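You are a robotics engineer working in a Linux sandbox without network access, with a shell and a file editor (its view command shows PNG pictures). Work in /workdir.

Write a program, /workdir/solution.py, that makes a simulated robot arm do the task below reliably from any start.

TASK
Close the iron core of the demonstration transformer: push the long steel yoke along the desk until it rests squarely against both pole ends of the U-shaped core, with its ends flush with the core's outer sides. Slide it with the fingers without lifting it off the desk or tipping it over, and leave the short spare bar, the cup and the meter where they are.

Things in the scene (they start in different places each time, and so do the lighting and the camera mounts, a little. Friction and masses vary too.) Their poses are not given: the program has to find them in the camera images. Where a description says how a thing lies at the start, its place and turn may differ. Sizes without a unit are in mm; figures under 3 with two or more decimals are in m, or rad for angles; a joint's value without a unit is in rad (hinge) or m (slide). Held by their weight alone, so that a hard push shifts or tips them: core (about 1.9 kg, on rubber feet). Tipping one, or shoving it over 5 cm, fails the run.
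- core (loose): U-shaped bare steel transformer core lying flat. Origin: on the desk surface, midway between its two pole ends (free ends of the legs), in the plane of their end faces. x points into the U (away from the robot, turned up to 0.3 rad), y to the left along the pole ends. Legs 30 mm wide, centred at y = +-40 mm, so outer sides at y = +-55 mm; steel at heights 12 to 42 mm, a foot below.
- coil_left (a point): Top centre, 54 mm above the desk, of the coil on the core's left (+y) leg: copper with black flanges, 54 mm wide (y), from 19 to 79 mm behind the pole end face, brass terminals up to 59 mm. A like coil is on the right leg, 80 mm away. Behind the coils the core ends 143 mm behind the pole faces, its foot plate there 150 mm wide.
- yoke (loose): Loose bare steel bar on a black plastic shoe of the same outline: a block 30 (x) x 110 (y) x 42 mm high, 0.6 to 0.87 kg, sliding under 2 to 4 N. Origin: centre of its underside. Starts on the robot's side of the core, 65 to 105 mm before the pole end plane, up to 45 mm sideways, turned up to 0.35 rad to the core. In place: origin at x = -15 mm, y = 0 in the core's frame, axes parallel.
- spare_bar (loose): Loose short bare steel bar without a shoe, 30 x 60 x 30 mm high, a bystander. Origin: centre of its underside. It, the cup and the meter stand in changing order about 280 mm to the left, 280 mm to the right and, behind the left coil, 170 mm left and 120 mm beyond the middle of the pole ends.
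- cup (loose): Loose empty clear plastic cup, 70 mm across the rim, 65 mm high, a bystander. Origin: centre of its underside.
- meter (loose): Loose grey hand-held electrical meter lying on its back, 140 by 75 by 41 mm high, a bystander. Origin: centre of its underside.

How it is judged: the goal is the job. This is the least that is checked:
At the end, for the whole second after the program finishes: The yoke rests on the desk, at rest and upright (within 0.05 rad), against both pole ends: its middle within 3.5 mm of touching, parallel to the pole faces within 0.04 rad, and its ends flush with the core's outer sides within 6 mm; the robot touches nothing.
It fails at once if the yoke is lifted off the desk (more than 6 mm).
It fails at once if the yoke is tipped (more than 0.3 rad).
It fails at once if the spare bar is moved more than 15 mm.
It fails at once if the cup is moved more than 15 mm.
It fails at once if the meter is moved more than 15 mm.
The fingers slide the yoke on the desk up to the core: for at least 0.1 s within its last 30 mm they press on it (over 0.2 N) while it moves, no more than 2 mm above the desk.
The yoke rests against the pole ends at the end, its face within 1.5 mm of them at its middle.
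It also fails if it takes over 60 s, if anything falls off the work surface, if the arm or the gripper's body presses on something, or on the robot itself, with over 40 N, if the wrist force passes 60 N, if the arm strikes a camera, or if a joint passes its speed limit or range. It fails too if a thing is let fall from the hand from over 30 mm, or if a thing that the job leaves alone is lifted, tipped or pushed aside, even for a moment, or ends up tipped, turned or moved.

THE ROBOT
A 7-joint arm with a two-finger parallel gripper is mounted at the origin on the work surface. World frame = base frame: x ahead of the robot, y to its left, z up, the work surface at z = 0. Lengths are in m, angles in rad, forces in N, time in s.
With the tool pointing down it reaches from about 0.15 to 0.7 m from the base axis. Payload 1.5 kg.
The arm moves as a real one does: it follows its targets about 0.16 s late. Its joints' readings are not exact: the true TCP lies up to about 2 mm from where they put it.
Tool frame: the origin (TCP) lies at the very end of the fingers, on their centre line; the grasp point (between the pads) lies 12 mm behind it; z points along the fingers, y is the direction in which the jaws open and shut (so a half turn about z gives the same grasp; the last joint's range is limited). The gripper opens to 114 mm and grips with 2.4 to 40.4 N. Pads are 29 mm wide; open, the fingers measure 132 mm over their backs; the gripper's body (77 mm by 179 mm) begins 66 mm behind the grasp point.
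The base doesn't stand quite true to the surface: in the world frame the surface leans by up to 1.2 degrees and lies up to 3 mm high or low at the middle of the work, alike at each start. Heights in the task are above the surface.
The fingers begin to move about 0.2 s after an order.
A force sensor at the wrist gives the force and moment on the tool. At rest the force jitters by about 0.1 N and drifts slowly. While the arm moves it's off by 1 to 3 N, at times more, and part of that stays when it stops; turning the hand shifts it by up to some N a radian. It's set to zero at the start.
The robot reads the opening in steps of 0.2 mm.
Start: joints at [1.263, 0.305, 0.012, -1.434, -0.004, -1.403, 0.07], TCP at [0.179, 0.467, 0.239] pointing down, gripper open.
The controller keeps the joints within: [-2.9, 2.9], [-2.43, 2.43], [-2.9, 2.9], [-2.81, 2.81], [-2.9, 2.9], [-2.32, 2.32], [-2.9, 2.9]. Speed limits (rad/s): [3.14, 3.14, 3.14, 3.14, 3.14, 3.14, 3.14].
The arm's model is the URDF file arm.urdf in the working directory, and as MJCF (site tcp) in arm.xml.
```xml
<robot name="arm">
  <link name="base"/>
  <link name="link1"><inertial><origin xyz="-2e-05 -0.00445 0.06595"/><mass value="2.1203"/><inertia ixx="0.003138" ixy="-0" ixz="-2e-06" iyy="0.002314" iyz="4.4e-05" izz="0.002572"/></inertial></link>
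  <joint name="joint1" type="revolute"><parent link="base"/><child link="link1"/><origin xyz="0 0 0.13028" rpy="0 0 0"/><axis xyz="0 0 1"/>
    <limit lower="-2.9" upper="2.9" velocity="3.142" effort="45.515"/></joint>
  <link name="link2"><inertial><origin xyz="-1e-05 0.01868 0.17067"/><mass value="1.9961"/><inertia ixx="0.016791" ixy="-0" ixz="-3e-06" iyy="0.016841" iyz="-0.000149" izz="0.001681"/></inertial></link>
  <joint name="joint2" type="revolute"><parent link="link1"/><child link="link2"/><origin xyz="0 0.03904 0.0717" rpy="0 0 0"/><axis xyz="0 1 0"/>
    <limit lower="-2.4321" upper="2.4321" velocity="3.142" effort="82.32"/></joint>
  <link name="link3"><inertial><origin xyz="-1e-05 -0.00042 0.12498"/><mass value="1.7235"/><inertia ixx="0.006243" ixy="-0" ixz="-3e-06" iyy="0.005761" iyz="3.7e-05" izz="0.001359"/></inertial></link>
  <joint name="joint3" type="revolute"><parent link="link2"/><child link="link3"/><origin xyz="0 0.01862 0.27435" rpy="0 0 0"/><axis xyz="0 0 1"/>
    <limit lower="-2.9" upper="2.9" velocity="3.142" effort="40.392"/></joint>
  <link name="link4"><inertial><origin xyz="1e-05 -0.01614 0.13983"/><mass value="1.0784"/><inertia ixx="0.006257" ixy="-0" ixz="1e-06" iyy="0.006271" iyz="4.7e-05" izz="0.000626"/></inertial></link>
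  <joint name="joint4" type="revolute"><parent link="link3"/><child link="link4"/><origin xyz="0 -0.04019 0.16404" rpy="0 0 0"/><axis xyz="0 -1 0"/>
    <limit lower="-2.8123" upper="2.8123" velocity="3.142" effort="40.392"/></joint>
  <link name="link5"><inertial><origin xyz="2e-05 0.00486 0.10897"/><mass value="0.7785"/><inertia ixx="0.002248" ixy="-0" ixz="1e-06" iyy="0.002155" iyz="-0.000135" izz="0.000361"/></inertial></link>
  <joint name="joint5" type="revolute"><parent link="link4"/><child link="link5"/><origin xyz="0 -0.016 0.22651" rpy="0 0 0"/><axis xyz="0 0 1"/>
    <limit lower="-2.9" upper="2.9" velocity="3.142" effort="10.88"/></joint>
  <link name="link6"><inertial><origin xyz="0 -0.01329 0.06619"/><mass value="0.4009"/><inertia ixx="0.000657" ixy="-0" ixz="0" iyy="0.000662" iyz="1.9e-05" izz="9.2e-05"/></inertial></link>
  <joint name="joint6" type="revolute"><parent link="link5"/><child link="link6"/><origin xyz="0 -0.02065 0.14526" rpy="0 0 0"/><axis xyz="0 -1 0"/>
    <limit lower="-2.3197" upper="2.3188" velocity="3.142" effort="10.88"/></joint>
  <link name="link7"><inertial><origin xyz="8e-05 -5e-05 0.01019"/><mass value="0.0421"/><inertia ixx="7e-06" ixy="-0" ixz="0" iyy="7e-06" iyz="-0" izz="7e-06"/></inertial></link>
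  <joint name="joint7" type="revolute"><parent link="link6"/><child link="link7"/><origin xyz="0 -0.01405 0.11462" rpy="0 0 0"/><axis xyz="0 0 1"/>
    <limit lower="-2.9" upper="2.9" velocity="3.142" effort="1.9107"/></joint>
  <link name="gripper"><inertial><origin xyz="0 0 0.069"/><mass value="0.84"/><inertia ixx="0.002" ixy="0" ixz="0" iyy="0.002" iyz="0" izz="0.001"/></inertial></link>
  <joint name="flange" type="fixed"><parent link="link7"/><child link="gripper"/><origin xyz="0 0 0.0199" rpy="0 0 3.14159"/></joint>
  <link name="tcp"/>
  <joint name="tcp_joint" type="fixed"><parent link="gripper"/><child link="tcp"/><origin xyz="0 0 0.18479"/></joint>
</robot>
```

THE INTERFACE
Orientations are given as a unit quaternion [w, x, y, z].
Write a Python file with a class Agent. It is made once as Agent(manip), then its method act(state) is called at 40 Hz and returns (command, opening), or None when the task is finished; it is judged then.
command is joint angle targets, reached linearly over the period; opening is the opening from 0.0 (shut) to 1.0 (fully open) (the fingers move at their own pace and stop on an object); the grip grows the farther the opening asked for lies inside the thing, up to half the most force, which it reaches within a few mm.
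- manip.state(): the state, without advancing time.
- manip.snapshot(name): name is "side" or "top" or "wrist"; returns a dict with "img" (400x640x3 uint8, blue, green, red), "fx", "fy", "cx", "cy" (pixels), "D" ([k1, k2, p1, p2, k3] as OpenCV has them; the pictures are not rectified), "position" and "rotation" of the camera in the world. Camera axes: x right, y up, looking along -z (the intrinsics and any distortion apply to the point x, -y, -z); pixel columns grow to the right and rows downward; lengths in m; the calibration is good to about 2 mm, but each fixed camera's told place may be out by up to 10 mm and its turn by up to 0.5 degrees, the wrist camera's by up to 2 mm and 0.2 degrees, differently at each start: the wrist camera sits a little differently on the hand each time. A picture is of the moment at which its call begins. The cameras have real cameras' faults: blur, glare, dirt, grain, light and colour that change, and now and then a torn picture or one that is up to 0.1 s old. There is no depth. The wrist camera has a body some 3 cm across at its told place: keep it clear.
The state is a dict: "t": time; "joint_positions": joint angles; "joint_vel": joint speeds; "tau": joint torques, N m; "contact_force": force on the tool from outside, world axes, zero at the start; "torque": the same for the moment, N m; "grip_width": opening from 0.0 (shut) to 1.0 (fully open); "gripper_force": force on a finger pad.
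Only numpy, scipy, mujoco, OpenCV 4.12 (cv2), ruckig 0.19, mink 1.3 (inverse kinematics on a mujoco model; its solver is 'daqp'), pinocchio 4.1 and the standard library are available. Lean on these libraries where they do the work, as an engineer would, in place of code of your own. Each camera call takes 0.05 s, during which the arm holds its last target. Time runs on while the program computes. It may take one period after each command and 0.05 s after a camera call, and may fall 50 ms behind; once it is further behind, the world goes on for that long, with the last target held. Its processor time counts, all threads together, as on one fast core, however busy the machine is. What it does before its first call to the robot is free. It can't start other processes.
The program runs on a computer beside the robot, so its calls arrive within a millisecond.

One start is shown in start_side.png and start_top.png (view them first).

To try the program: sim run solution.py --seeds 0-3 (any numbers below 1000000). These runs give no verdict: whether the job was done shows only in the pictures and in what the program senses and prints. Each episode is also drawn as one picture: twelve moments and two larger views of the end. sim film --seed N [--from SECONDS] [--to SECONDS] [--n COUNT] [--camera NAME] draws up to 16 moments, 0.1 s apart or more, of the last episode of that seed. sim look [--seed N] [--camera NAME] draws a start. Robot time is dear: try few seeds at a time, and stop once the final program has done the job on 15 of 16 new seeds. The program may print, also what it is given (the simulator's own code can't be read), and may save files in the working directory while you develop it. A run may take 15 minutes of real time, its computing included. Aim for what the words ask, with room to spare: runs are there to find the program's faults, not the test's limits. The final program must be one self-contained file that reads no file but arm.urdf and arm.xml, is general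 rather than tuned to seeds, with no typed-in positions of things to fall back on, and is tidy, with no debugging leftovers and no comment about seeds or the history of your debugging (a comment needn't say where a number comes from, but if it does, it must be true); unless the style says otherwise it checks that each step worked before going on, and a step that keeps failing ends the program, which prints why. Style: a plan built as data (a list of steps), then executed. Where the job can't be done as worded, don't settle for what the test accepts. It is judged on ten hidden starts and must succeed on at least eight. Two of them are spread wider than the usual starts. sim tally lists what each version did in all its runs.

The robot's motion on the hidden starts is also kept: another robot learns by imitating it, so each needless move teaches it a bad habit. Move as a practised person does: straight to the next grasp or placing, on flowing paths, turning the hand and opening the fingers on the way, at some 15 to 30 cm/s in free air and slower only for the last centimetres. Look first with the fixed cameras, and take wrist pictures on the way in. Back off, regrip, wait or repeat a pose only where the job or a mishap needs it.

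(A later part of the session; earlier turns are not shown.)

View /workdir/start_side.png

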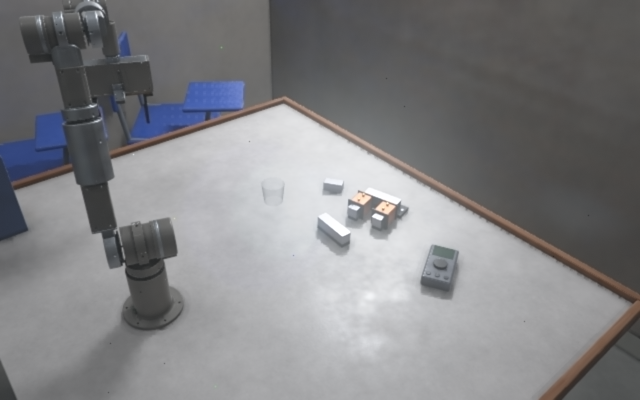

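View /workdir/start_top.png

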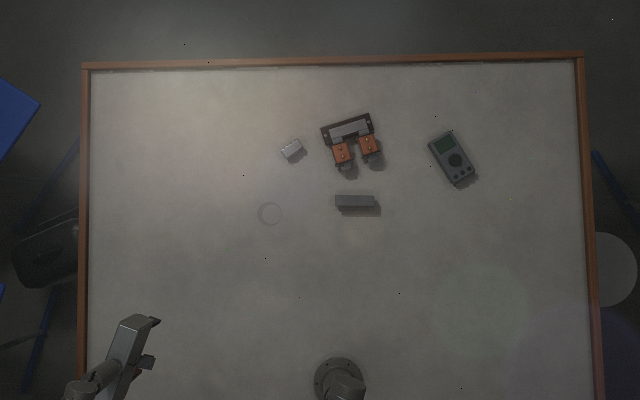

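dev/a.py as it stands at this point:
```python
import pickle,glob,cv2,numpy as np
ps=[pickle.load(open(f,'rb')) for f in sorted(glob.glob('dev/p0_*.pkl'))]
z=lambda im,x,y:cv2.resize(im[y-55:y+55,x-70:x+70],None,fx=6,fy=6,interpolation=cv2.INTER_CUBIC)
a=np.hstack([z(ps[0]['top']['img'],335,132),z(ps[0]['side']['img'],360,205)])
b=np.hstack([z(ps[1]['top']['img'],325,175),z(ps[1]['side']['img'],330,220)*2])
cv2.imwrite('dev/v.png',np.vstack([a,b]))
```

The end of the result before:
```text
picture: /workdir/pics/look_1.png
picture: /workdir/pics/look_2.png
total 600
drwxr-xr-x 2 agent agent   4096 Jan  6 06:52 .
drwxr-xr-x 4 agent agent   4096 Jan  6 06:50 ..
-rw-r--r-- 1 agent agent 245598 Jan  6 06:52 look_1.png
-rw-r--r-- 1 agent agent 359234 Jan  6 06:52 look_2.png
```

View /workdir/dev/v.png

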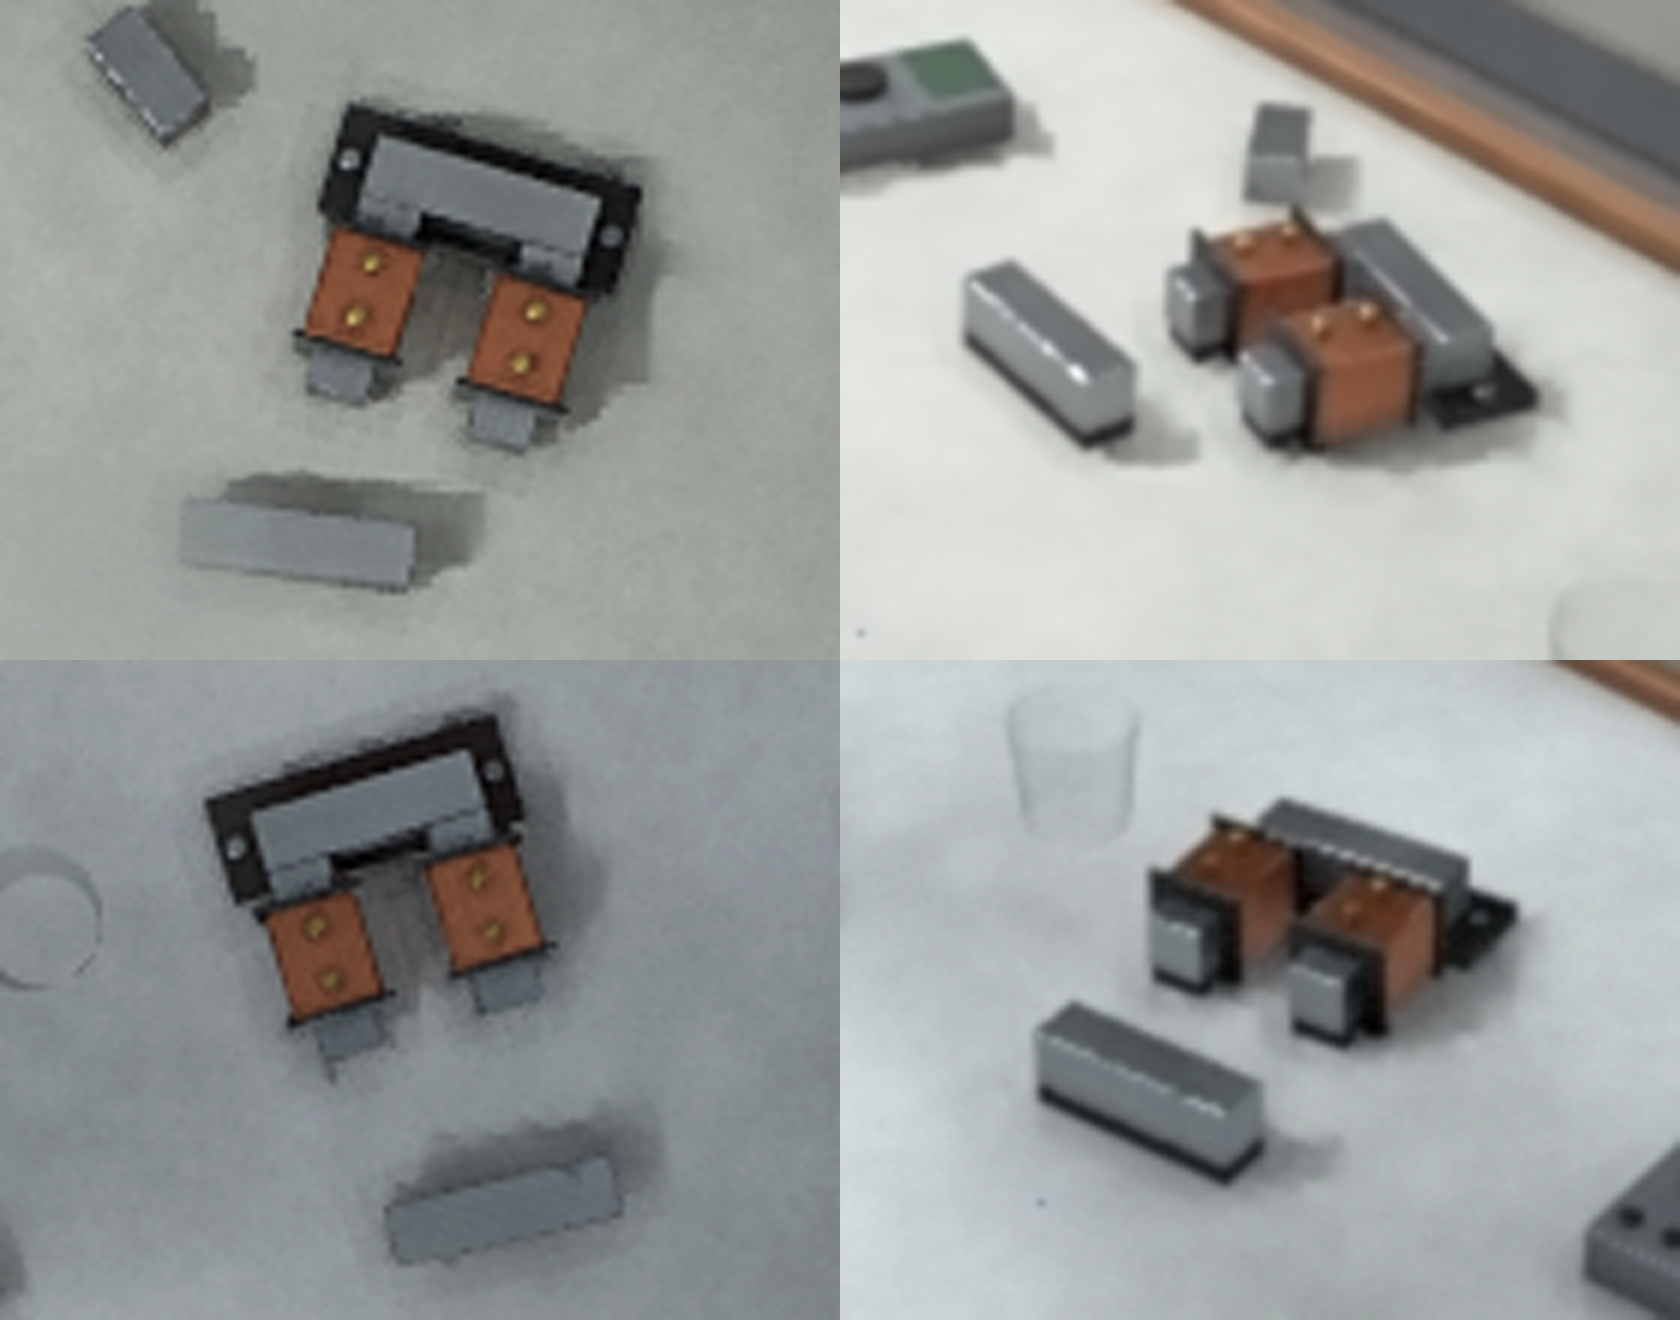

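```bash
cd /workdir; cat > dev/p1.py <<'E'
import numpy as np, pickle, mujoco, time, cv2, mink
from scipy.spatial.transform import Rotation as R, Slerp
def back(s,uv,z):
    Rc=R.from_quat(s['rotation'],scalar_first=True).as_matrix()
    d=Rc@np.array([(uv[0]-s['cx'])/s['fx'],-(uv[1]-s['cy'])/s['fy'],-1])
    return s['position']+d*(z-s['position'][2])/d[2]
def core(s):
    im=cv2.GaussianBlur(s['img'],(3,3),0).astype(float)
    m=((im[...,2]-im[...,1])/(im.sum(2)+10)>0.12).astype(np.uint8)
    m=cv2.morphologyEx(m,cv2.MORPH_CLOSE,np.ones((3,3)))
    m=cv2.morphologyEx(m,cv2.MORPH_OPEN,np.ones((11,11)))
    n,l,st,c=cv2.connectedComponentsWithStats(m)
    P=[back(s,c[i],.054) for i in range(1,n) if 200<st[i,4]<600]
    P=[p for p in P if abs(p[1])<.3]
    P.sort(key=lambda p:-p[1]);print(P)
    d=P[0]-P[1];a=np.arctan2(-d[0],d[1]);c=(P[0]+P[1])/2
    return c[0]-.049*np.cos(a),c[1]-.049*np.sin(a),a
class Agent:
    def __init__(s,m):
        s.m=m;s.model=mujoco.MjModel.from_xml_path('arm.xml');s.cfg=mink.Configuration(s.model)
        s.task=mink.FrameTask('tcp','site',1,0.3);s.post=mink.PostureTask(s.model,[0,0,.02,0,0.0,0,0]);s.post.set_target(np.zeros(7))
        s.g=s.run();s.log=[];s.pics=[];s.op=1
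    def ik(s,p,r):
        s.task.set_target(mink.SE3.from_rotation_and_translation(mink.SO3.from_matrix(r.as_matrix()),p))
        for i in range(2): s.cfg.integrate_inplace(mink.solve_ik(s.cfg,[s.task,s.post],1,'daqp',1e-6),1)
        return s.cfg.q.copy()
    def snap(s,n):
        st=s.m.state();d=s.m.snapshot(n);d['st']=st;d['name']=n;s.pics.append(d);return d
    def move(s,p,r,T,op,snap=()):
        sl=Slerp([0,1],R.concatenate([s.r,r]));N=int(T*40)
        for i in range(1,N+1):
            u=i/N;u=u**3*(10-15*u+6*u*u)
            if i in snap: s.snap('wrist')
            yield s.ik(s.p+(p-s.p)*u,sl(u)),op
        s.p,s.r=p,r
        for i in range(14): yield s.cfg.q.copy(),op
        s.snap('wrist')
    def run(s):
        s.cfg.update(s.st['joint_positions']);T=s.cfg.get_transform_frame_to_world('tcp','site')
        s.p=T.translation();s.r=R.from_matrix(T.rotation().as_matrix())
        x,y,a=core(s.snap('top'));s.snap('side')
        P=lambda u,v,z:np.array([x+u*np.cos(a)-v*np.sin(a),y+u*np.sin(a)+v*np.cos(a),z])
        O=lambda t,da=0:R.from_euler('ZYX',[a+da,-t,np.pi])
        yield from s.move(P(-.13,0,.14),O(.2),2.5,.7,(60,70,80))
        yield from s.move(P(-.175,0,.015),O(.2),1.2,.7,(24,))
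        s.snap('side')
        yield from s.move(P(-.14,0,.07),O(.2),.8,.7)
        yield from s.move(P(-.045,0,.075),O(.2),.8,.7)
        yield from s.move(P(-.08,0.1,.07),O(0),1,0)
        s.snap('side')
        pickle.dump((s.pics,s.log,(x,y,a)),open('dev/p1_%d.pkl'%(time.time()*1000),'wb'))
    def act(s,st):
        s.st=st;c=next(s.g,None);s.log.append((st,c));return c
E
sim run dev/p1.py --seeds 1-3; cat > dev/a.py <<'E'
import pickle,glob,cv2,numpy as np
for k,f in enumerate(sorted(glob.glob('dev/p1_*.pkl'))):
    pics,log,c=pickle.load(open(f,'rb'))
    w=[p['img'] for p in pics if p['name']=='wrist']
    cv2.imwrite(f'dev/v{k}.png',np.vstack([np.hstack(w[i:i+3]) for i in (0,3,6)]))
E
python dev/a.py
```

View /workdir/dev/v0.png

View /workdir/dev/v1.png

View /workdir/dev/v2.png

```text
seed 1: ran (10.0 s)
  peaks (forces smoothed over 0.04 s; joint_speed as a share of its limit): {'wrist_N': 2.62, 'joint_speed': 0.38}
  printed:
    [array([0.5905533 , 0.07609625, 0.054     ]), array([6.11900813e-01, 4.30097819e-04, 5.40000000e-02])]
seed 2: ran (10.18 s, 0.18 s of it while the program computed)
  peaks (forces smoothed over 0.04 s; joint_speed as a share of its limit): {'wrist_N': 2.47, 'joint_speed': 0.34}
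  printed:
    [array([0.66433471, 0.03474536, 0.054     ]), array([ 0.64428525, -0.04160009,  0.054     ])]
seed 3: ran (10.34 s, 0.34 s of it while the program computed)
  peaks (forces smoothed over 0.04 s; joint_speed as a share of its limit): {'wrist_N': 2.58, 'joint_speed': 0.33}
  printed:
    [array([0.5968505 , 0.07620277, 0.054     ]), array([ 0.60162496, -0.00237044,  0.054     ])]
seed 1 drawn, picture: /workdir/pics/film_5_1.png
seed 2 drawn, picture: /workdir/pics/film_5_2.png
seed 3 drawn, picture: /workdir/pics/film_5_3.png
3 run
```

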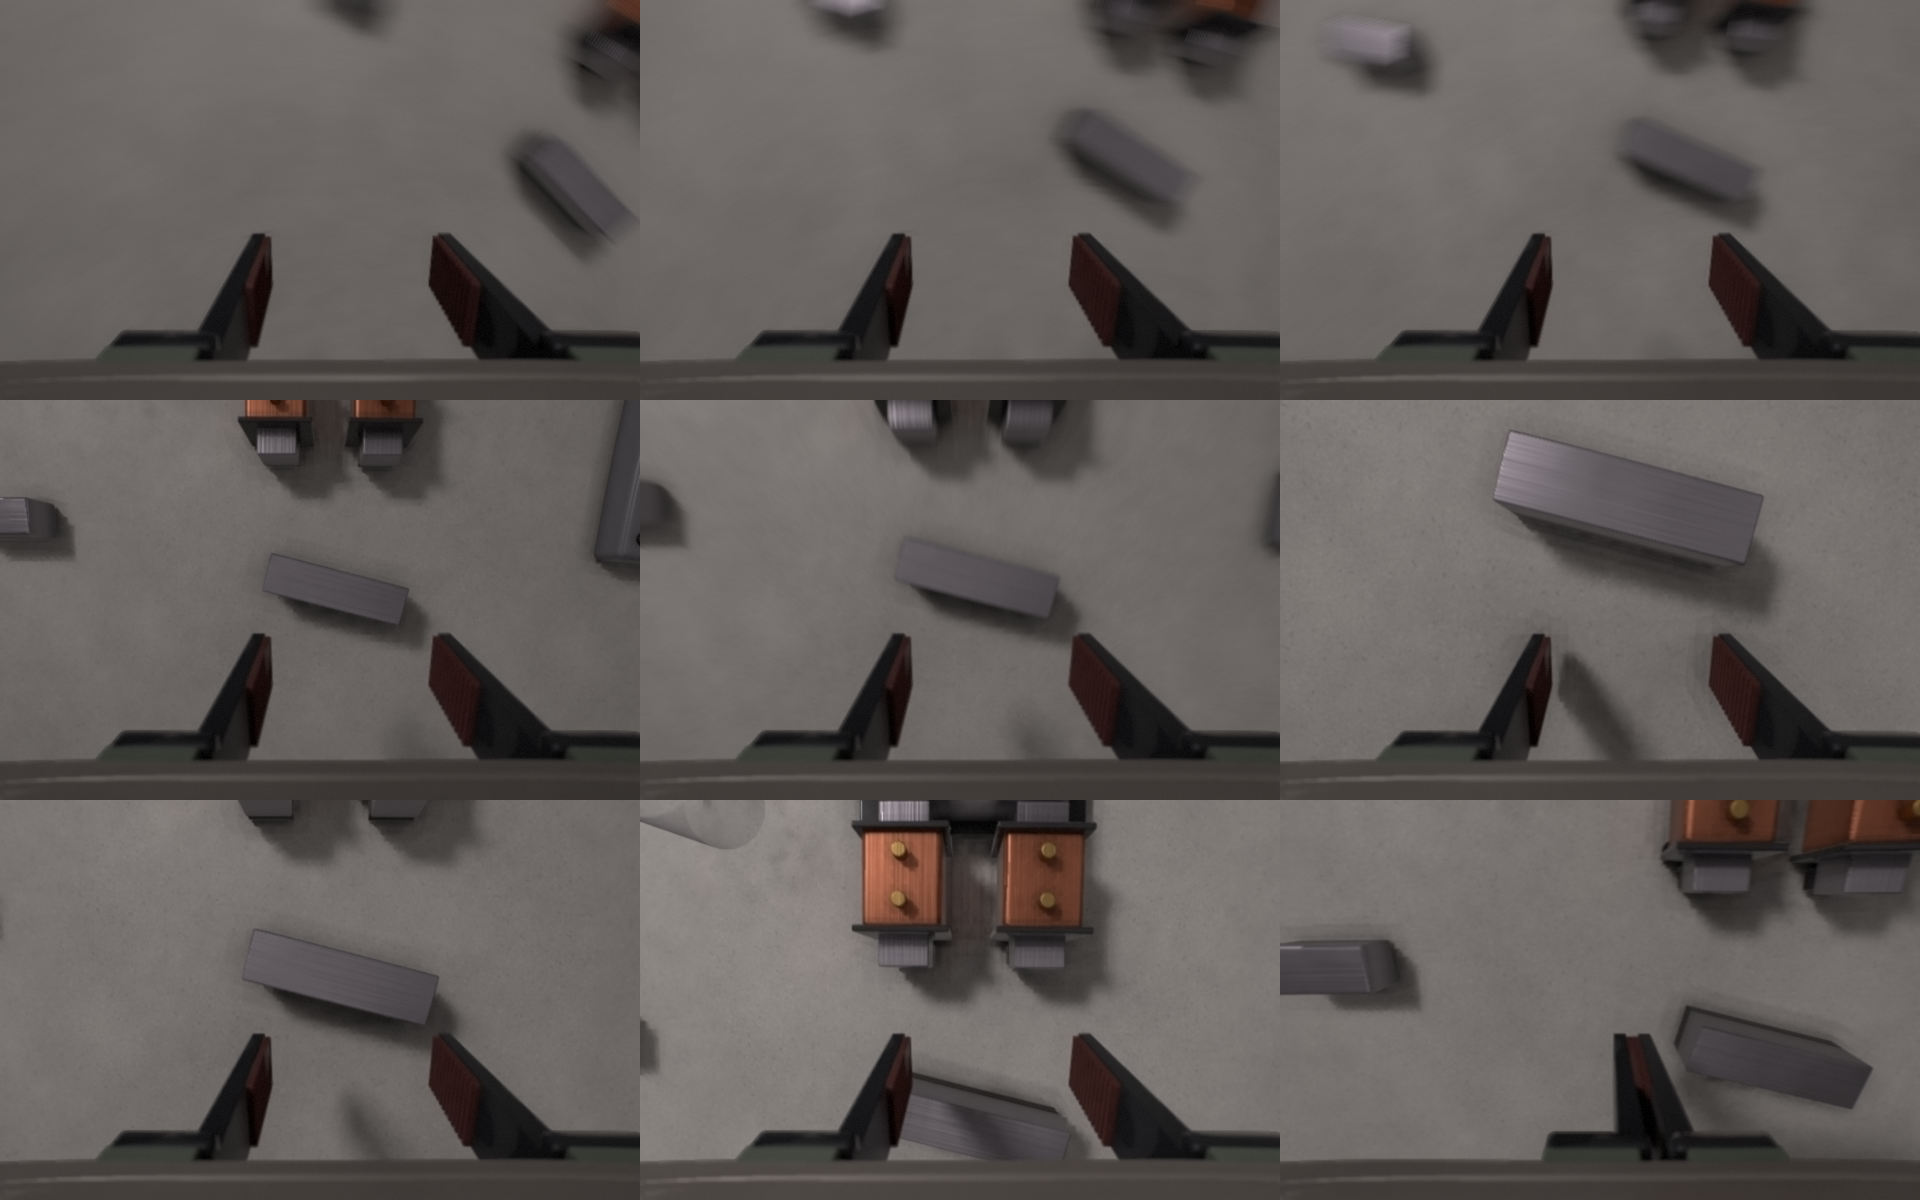

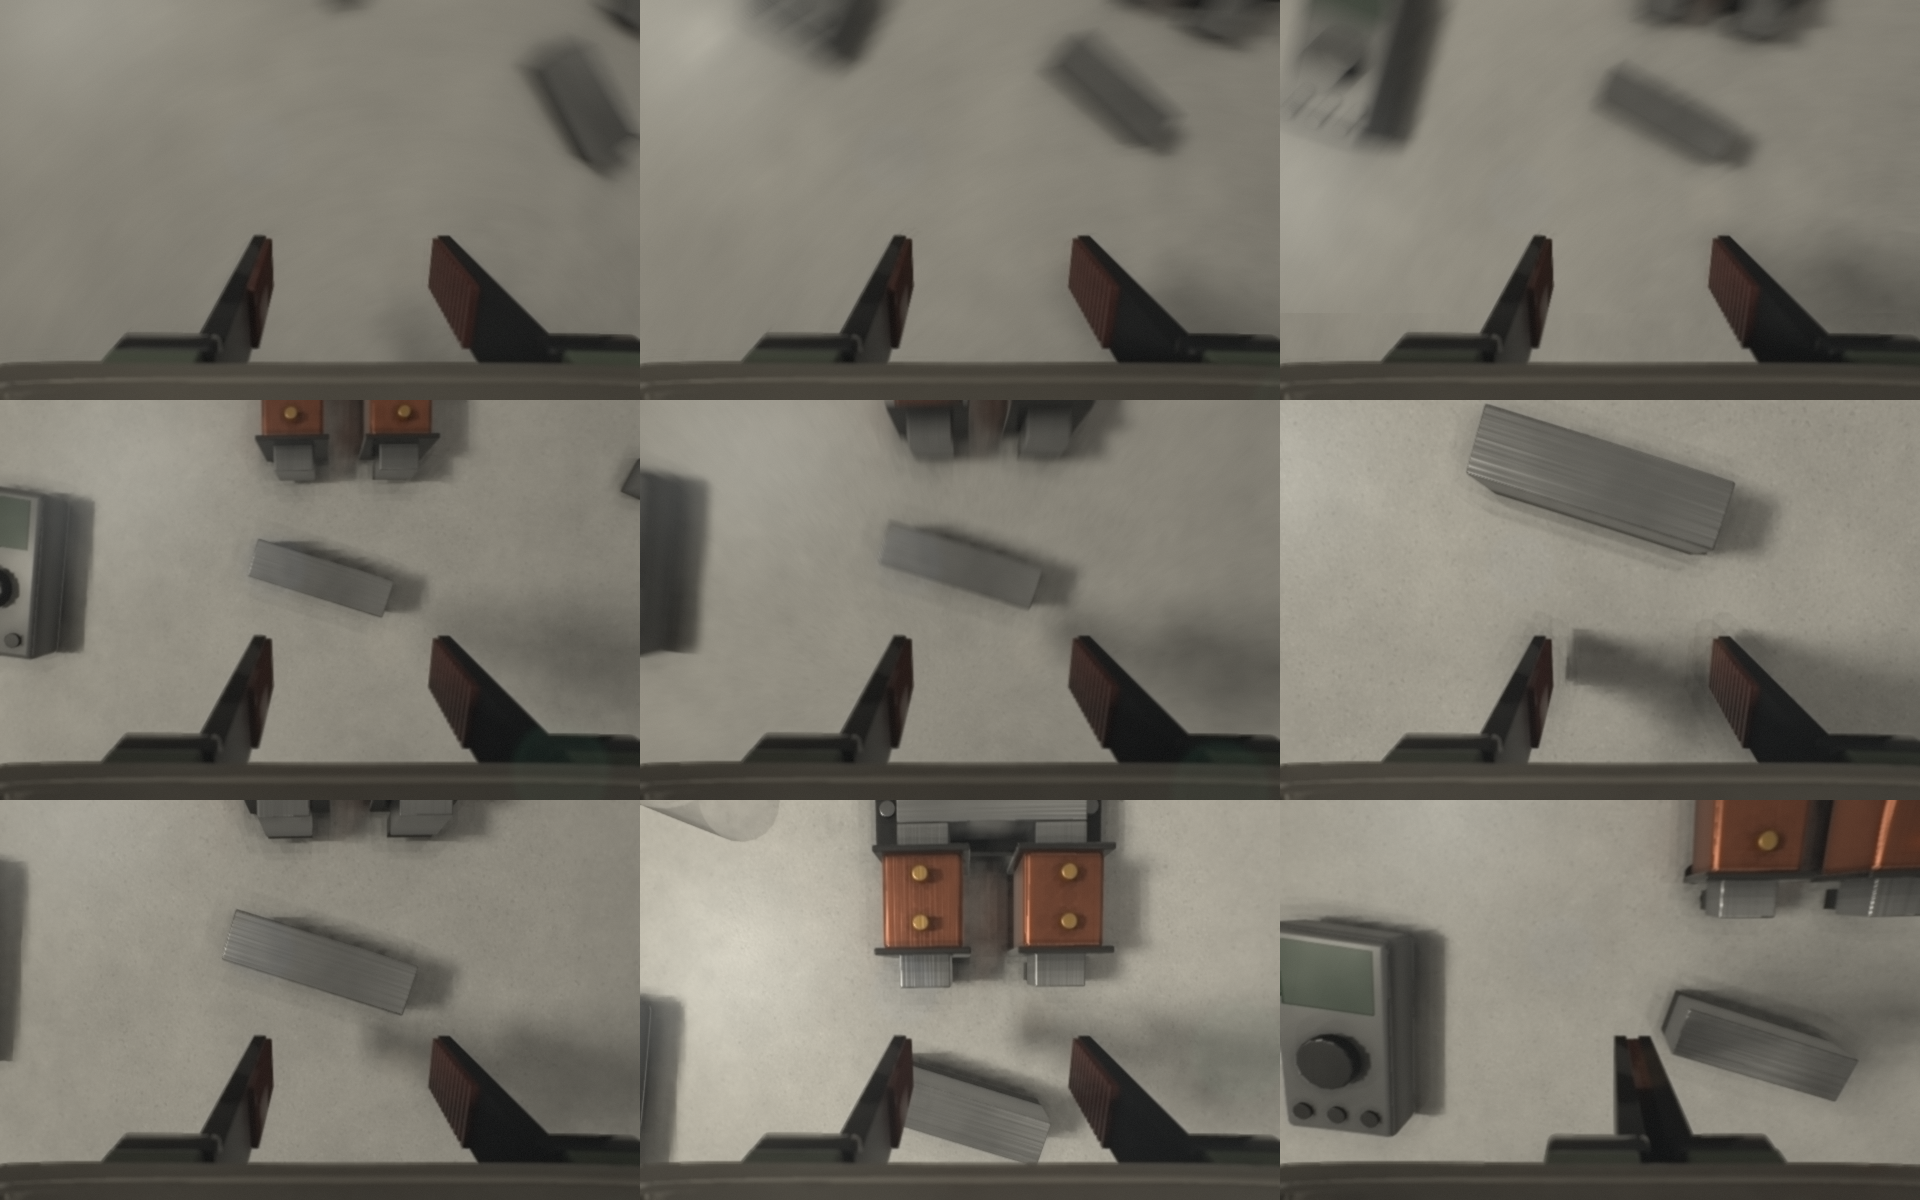

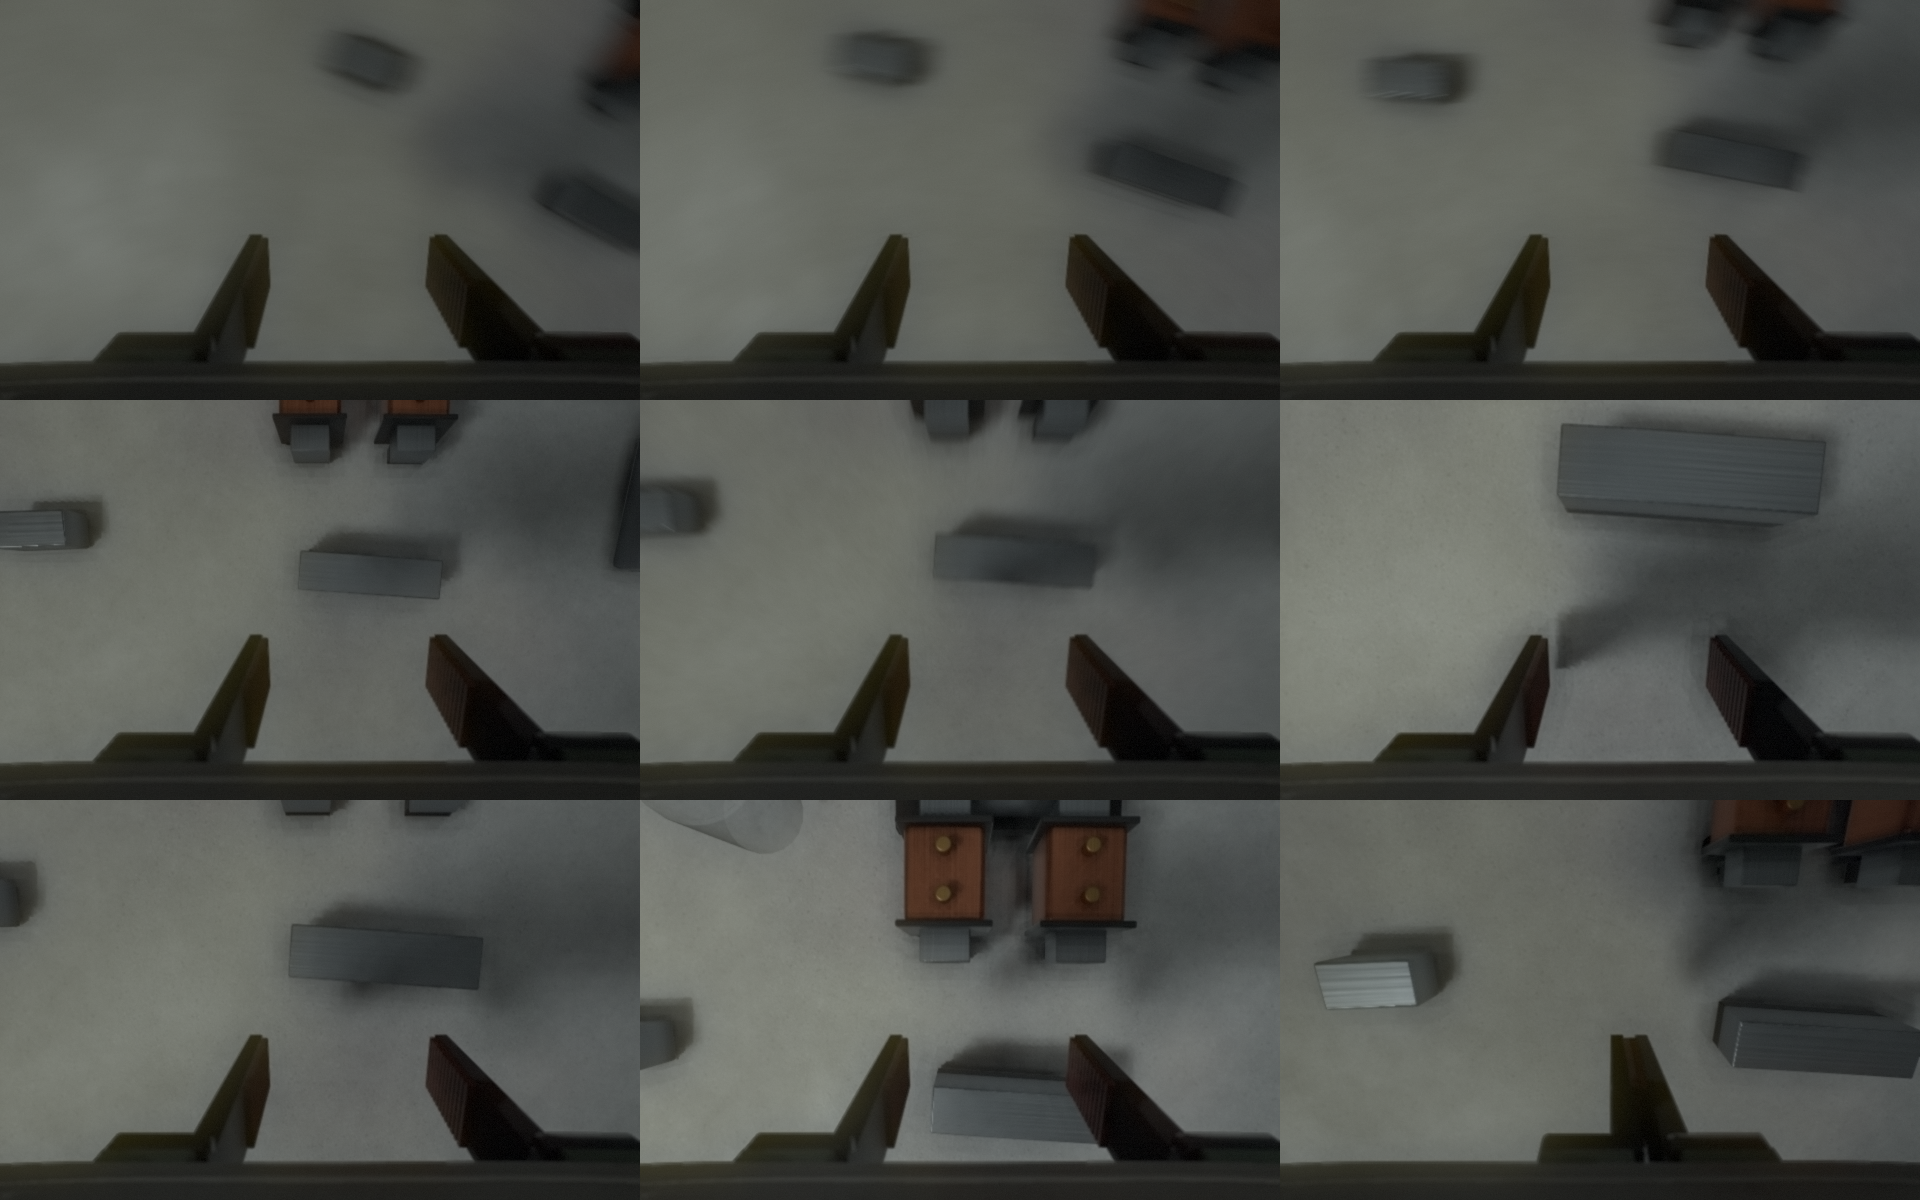

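View /workdir/pics/film_5_2.png

```bash
cd /workdir; cat > dev/a.py <<'E'
import pickle,glob,cv2,numpy as np,mujoco
np.set_printoptions(precision=1,suppress=True,linewidth=200)
m=mujoco.MjModel.from_xml_path('arm.xml');d=mujoco.MjData(m)
def fk(q):
    d.qpos[:]=q;mujoco.mj_kinematics(m,d);return d.site_xpos[0]*1000
f=sorted(glob.glob('dev/p1_*.pkl'))[1]
pics,log,c=pickle.load(open(f,'rb'))
for st,cm in log[:-1:5]:
    print('%.3f'%st['t'],fk(cm[0]),fk(st['joint_positions'])-fk(cm[0]),(st['joint_positions']-cm[0])*1000,st['contact_force'],'%.2f'%st['grip_width'])
s=[p['img'] for p in pics if p['name']=='side']
w=[p['img'] for p in pics if p['name']=='wrist']
z=lambda im,x,y,k:cv2.resize(im[y-300//k:y+300//k,x-420//k:x+420//k],None,fx=k,fy=k,interpolation=cv2.INTER_CUBIC)
cv2.imwrite('dev/v.png',np.vstack([np.hstack([z(s[1],330,180,4),z(s[2],330,150,4)]),np.hstack([z(w[7],355,110,3),z(w[5],355,290,3)])]))
E
python dev/a.py
```

View /workdir/dev/v.png

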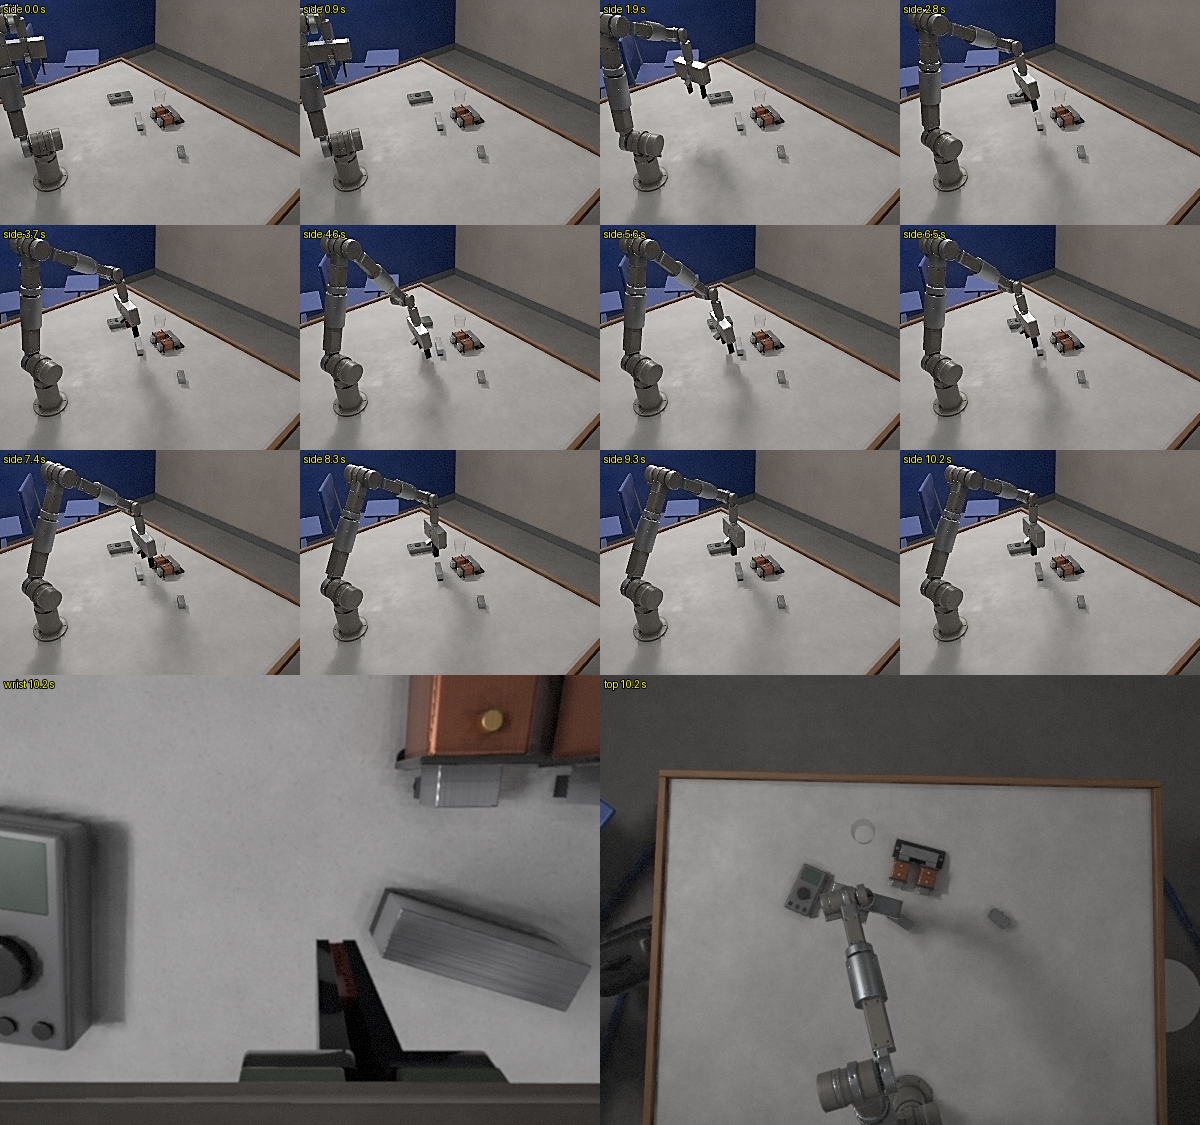

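```text
0.000 [176.  466.1 236.5] [-0.  0.  0.] [-10.8  -2.2  14.5  -2.3  -4.4   0.1   3.9] [0. 0. 0.] 1.00
0.408 [176.6 465.3 236.3] [-0.2  0.6  0.3] [-7.3 -0.8 10.   0.2 -2.1 -0.4  1.1] [-0.1  0.1 -0.1] 1.00
0.533 [179.4 461.3 235.4] [-3.5  4.3  1.2] [ 4.2  6.   4.1 11.9  2.  -6.8 -7. ] [0.1 0.  0.4] 0.98
0.658 [185.6 452.6 233.4] [-8.9 11.2  2. ] [ 19.   17.1   1.8  29.2   5.4 -14.5 -18.3] [-0.1  0.5  0.1] 0.87
0.783 [196.1 438.2 230.1] [-15.8  19.    3.6] [ 36.6  28.4   1.5  48.6   8.6 -25.9 -30.9] [-0.7 -0.   0.4] 0.75
0.908 [210.9 417.6 225.5] [-20.   26.4   5.6] [ 51.7  38.7   0.5  67.   10.8 -37.2 -42.5] [ 0.4 -0.2 -0. ] 0.70
1.033 [229.8 391.2 219.5] [-25.3  34.5   7.7] [ 70.3  46.2   0.4  81.2  14.  -46.9 -52.5] [-0.2  0.2  0.5] 0.70
1.158 [252.5 359.7 212.3] [-30.2  41.9   9.5] [ 91.   49.    0.4  88.7  16.8 -54.5 -58.8] [-0.8 -0.1  0.4] 0.70
1.283 [278.2 324.1 204.2] [-34.3  48.   11.1] [112.3  45.9   0.3  88.3  18.6 -60.6 -60.3] [-0.3 -1.1  0. ] 0.70
1.408 [305.8 285.7 195.4] [-38.1  50.9  12.1] [131.8  36.5   0.1  79.9  19.3 -69.9 -57.7] [-0.3 -1.5 -1.3] 0.70
1.533 [334.3 246.1 186.4] [-39.5  53.6  12.8] [146.6  22.   -0.4  65.5  18.3 -71.4 -52.6] [-0.   0.3 -1.4] 0.70
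1.658 [362.6 206.8 177.5] [-39.7  54.1  12.8] [153.3   4.6  -0.6  46.9  16.4 -71.3 -47.4] [-1.  -0.6 -0.4] 0.70
1.833 [389.5 169.4 169. ] [-27.1  35.8   9.5] [106.  -12.3  -3.2  17.7  10.3 -50.9 -32. ] [ 0.7 -0.1 -1.1] 0.70
1.958 [414.1 135.3 161.2] [-32.2  41.1  12.5] [120.8 -30.3  -2.4   6.2   9.2 -58.5 -29.6] [-1.7 -2.1  0.9] 0.70
2.133 [435.4 105.7 154.5] [-21.7  26.5   9.7] [ 80.2 -31.1  -6.7  -5.3   6.1 -37.9 -21. ] [ 0.7  0.  -0.9] 0.70
2.258 [452.7  81.6 149. ] [-25.9  29.4   8.8] [ 81.6 -39.   -2.7 -16.7   8.  -39.5 -27.8] [-1.6  1.  -0.1] 0.70
2.433 [465.8  63.5 144.9] [-17.6  13.8   4.9] [ 45.7 -28.7  -6.7 -18.3   3.6 -24.  -19.4] [-0.3 -0.8 -0.3] 0.70
2.558 [474.5  51.4 142.1] [-15.8  14.2   4.4] [ 38.7 -27.2  -2.  -18.5   4.2 -19.8 -22.1] [-0.8 -0.2  0.3] 0.70
2.683 [479.2  44.7 140.6] [-10.2  12.3   3.1] [ 29.8 -18.2  -0.3 -12.4   2.7 -12.1 -15. ] [-1.2 -0.4 -0.1] 0.70
2.808 [481.   42.3 140.1] [-4.9  2.2  1.5] [10.8 -8.7 -4.2 -6.2  1.  -6.2 -6.8] [-1.3 -0.7 -0.5] 0.70
2.933 [481.2  42.  140. ] [-1.8 -0.6  0.3] [ 1.8 -2.8 -2.2 -2.3  0.3 -2.3  0.4] [-1.  -0.3 -0.4] 0.70
3.058 [481.2  42.  140. ] [-0.7  2.6 -0.1] [ 3.1 -0.7  2.3 -0.6  0.8 -0.9  0.9] [-1.3 -0.4  0.1] 0.70
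3.183 [481.2  42.  140. ] [-0.3  2.3 -0.1] [ 2.4 -0.2  2.2 -0.2  0.3 -0.4  0.5] [-0.8 -0.5  0.1] 0.70
3.358 [481.2  42.  139.9] [-0.  -0.2  0. ] [-2.  -0.1  1.9  0.1 -0.4 -0.7  0.9] [-0.9 -0.9  0.3] 0.70
3.483 [480.1  42.3 136.9] [1.2 0.1 3. ] [-2.6 -1.4  2.1  7.6  1.2 -8.6 -2. ] [-0.8 -0.1 -0.1] 0.70
3.608 [476.7  43.2 127.1] [ 6.4 -1.3 12.5] [ -6.9  -5.4   0.9  31.1   3.8 -29.8  -9.9] [-0.4 -0.5  0.9] 0.70
3.733 [470.7  44.8 109.8] [ 9.4 -2.7 21.9] [-10.9 -12.    0.3  53.3   8.5 -59.  -19.3] [-1.  -0.8  0.5] 0.70
3.858 [462.8  46.9  87.2] [11.6 -3.2 29.2] [-13.7 -20.5   0.3  68.9  14.3 -84.2 -29.5] [-0.8 -0.7  1.1] 0.70
4.033 [454.4  49.1  63. ] [10.  -3.  26.6] [-13.  -24.    0.3  60.4  17.5 -82.2 -32. ] [-0.6 -0.8 -0.4] 0.70
4.158 [446.8  51.1  41.2] [12.  -3.1 30. ] [-14.5 -32.3   0.3  65.   23.7 -91.9 -40.6] [-1.9 -0.2  0.5] 0.70
4.283 [441.3  52.5  25.3] [ 9.9 -2.7 24.5] [-12.4 -30.2   0.4  51.7  24.3 -77.8 -38.6] [-0.4  0.1  0. ] 0.70
4.408 [438.4  53.3  17. ] [ 6.3 -1.9 15.2] [ -8.5 -20.1   0.4  31.8  17.9 -49.6 -27. ] [-1.4 -0.4 -0.3] 0.70
4.533 [437.7  53.5  15. ] [ 2.9 -1.   6.1] [ -4.4  -8.    0.4  13.5   7.8 -20.4 -11.7] [-1.6 -0.3  0.1] 0.70
4.658 [437.7  53.5  15. ] [ 1.1 -0.3  1.6] [-1.8 -1.8  0.4  4.   1.9 -5.1 -3. ] [-0.9 -0.5  0.1] 0.70
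4.783 [437.7  53.5  15. ] [0.6 0.  0.5] [-0.8 -0.5  0.4  1.4  0.3 -0.9 -0.6] [-0.7 -0.4  0. ] 0.70
4.908 [437.7  53.5  15. ] [ 0.4 -0.   0.3] [-0.3 -0.3  0.   0.6 -0.1 -0.1 -0.1] [-0.7 -0.5  0. ] 0.70
5.133 [438.7  53.2  16.6] [-0.9  0.3 -1.5] [ 1.3  1.6 -0.  -4.1 -2.7  5.8  4.2] [-0.7 -0.5  0. ] 0.70
5.258 [443.7  51.9  24.9] [-7.   1.3 -9.9] [  7.9  10.   -0.1 -25.7 -14.   30.8  22.1] [-0.6 -0.4  0. ] 0.70
5.383 [452.6  49.5  39.3] [-13.8   2.7 -20.3] [ 15.2  20.1   0.  -49.6 -22.3  57.6  37.8] [-1.5 -0.  -1.1] 0.70
5.508 [462.2  47.   54.9] [-14.5   3.6 -23.2] [ 17.4  20.   -0.  -58.7 -22.9  69.1  40.9] [-2.  -0.4 -0.4] 0.70
5.633 [469.   45.2  66. ] [-11.8   3.1 -19.5] [ 14.3  14.8  -0.1 -49.7 -16.7  57.   31.2] [-1.1 -0.3  0.1] 0.70
5.758 [471.4  44.6  69.9] [ -6.3   1.8 -10.9] [  8.    8.5  -0.1 -26.4  -8.3  29.7  15.5] [-0.5 -0.8  0.4] 0.70
5.883 [471.5  44.6  70. ] [-2.1  0.7 -3.8] [ 2.9  3.7 -0.1 -7.8 -2.5  8.6  4.5] [-0.6 -0.9  0.2] 0.70
6.008 [471.5  44.6  70. ] [-1.   0.2 -1.5] [ 1.   1.7 -0.1 -2.4 -0.5  1.8  1.1] [-1.1 -0.3 -0. ] 0.70
6.133 [471.5  44.6  70. ] [-0.6 -0.  -0.7] [ 0.4  0.8 -0.1 -1.  -0.1  0.3  0.3] [-1.  -0.3 -0.2] 0.70
6.308 [473.   44.2  70.1] [-1.7  0.3 -0.3] [ 1.8 -2.3 -0.1 -4.4 -0.7  1.3  2.4] [-0.9 -0.3 -0.3] 0.70
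6.433 [484.3  41.2  70.7] [-11.8   3.    0. ] [ 12.9 -21.8  -0.  -32.3  -5.    9.7  17.6] [-1.3 -0.3 -0.6] 0.70
6.558 [506.8  35.3  71.9] [-25.4   7.8   0.9] [ 29.1 -49.5  -0.1 -72.5 -11.1  24.   37.2] [-1.2 -0.6 -0.3] 0.70
6.683 [533.2  28.4  73.4] [-33.4  11.3   0.6] [ 37.  -63.8  -0.1 -98.3 -13.8  35.2  44.3] [-1.5 -0.4 -0.9] 0.70
6.808 [553.9  22.9  74.5] [-29.4   9.1   0.9] [ 28.3 -58.    0.1 -90.7 -11.6  34.9  36.5] [0.2 0.2 0.8] 0.70
6.933 [562.7  20.6  75. ] [-16.1   4.3   1.6] [ 13.9 -35.   -0.4 -52.8  -6.7  21.9  20.1] [-0.4 -0.2  0.5] 0.70
7.058 [563.4  20.4  75. ] [-4.1  0.7  2.1] [  3.4 -13.1  -0.4 -15.7  -2.4   7.6   5.8] [-0.4 -0.5  0. ] 0.70
7.183 [563.4  20.4  75. ] [-0.8 -0.2  1.4] [ 0.3 -4.5 -0.4 -3.6 -0.4  1.5  1. ] [-1.1 -0.4  0.2] 0.70
7.308 [563.4  20.4  75. ] [-0.3 -0.2  0.7] [ 0.1 -1.9 -0.4 -1.1  0.   0.2  0. ] [-1.3 -0.3  0.2] 0.70
7.483 [563.4  20.8  75. ] [-0.1 -0.5  0.3] [-0.5 -1.  -0.4 -1.1 -0.3  1.  -0.4] [-1.3 -0.2 -0. ] 0.70
7.608 [562.9  26.6  74.7] [ 0.3 -6.2  0.4] [ -9.3  -5.9  -0.4 -11.   -5.2  15.4  -5. ] [-1.1 -0.3  0.3] 0.70
7.733 [561.7  41.3  74. ] [  1.2 -18.    0.8] [-26.8 -16.8  -0.6 -31.8 -15.5  43.8 -13.5] [-1.2 -0.9 -0.3] 0.64
7.858 [560.   63.4  73. ] [  2.2 -28.3   1.3] [-40.7 -29.3  -0.6 -54.1 -26.1  71.6 -20. ] [-1.8 -1.4  0.1] 0.52
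7.983 [558.   87.9  71.8] [  3.  -33.3   1.5] [-45.7 -38.   -0.5 -68.3 -32.7  85.9 -22.9] [-1.3 -0.6  0.5] 0.40
8.108 [556.3 108.8  70.8] [  3.2 -30.9   1.4] [-40.3 -38.1  -0.3 -67.  -31.5  80.6 -20.9] [ 0.  -0.5  1.1] 0.27
8.233 [555.3 121.8  70.2] [  2.6 -21.6   0.9] [-27.1 -28.3  -0.2 -49.4 -22.9  58.1 -14.9] [-1.  -0.3  0.2] 0.15
8.358 [555.  125.9  70. ] [ 1.3 -8.5  0.2] [ -9.6 -13.3  -0.1 -23.6 -10.9  28.5  -7.3] [-1.2 -0.3 -0. ] 0.03
8.483 [554.9 126.1  70. ] [ 1.6 -0.3 -0.1] [ 0.3 -3.3  0.1 -6.4 -3.2 12.9 -2.2] [-0.4 -0.7 -0. ] 0.00
8.608 [554.9 126.1  70. ] [ 0.9 -0.2 -0. ] [-0.5 -0.7  0.1 -1.5 -0.8  4.4 -0.6] [-0.9 -0.6 -0.4] 0.00
8.733 [554.9 126.1  70. ] [ 1.  -2.4  0.1] [-3.4 -0.3 -0.5 -0.4 -1.7  1.9  0.3] [-0.3 -2.1 -0.4] 0.00
```

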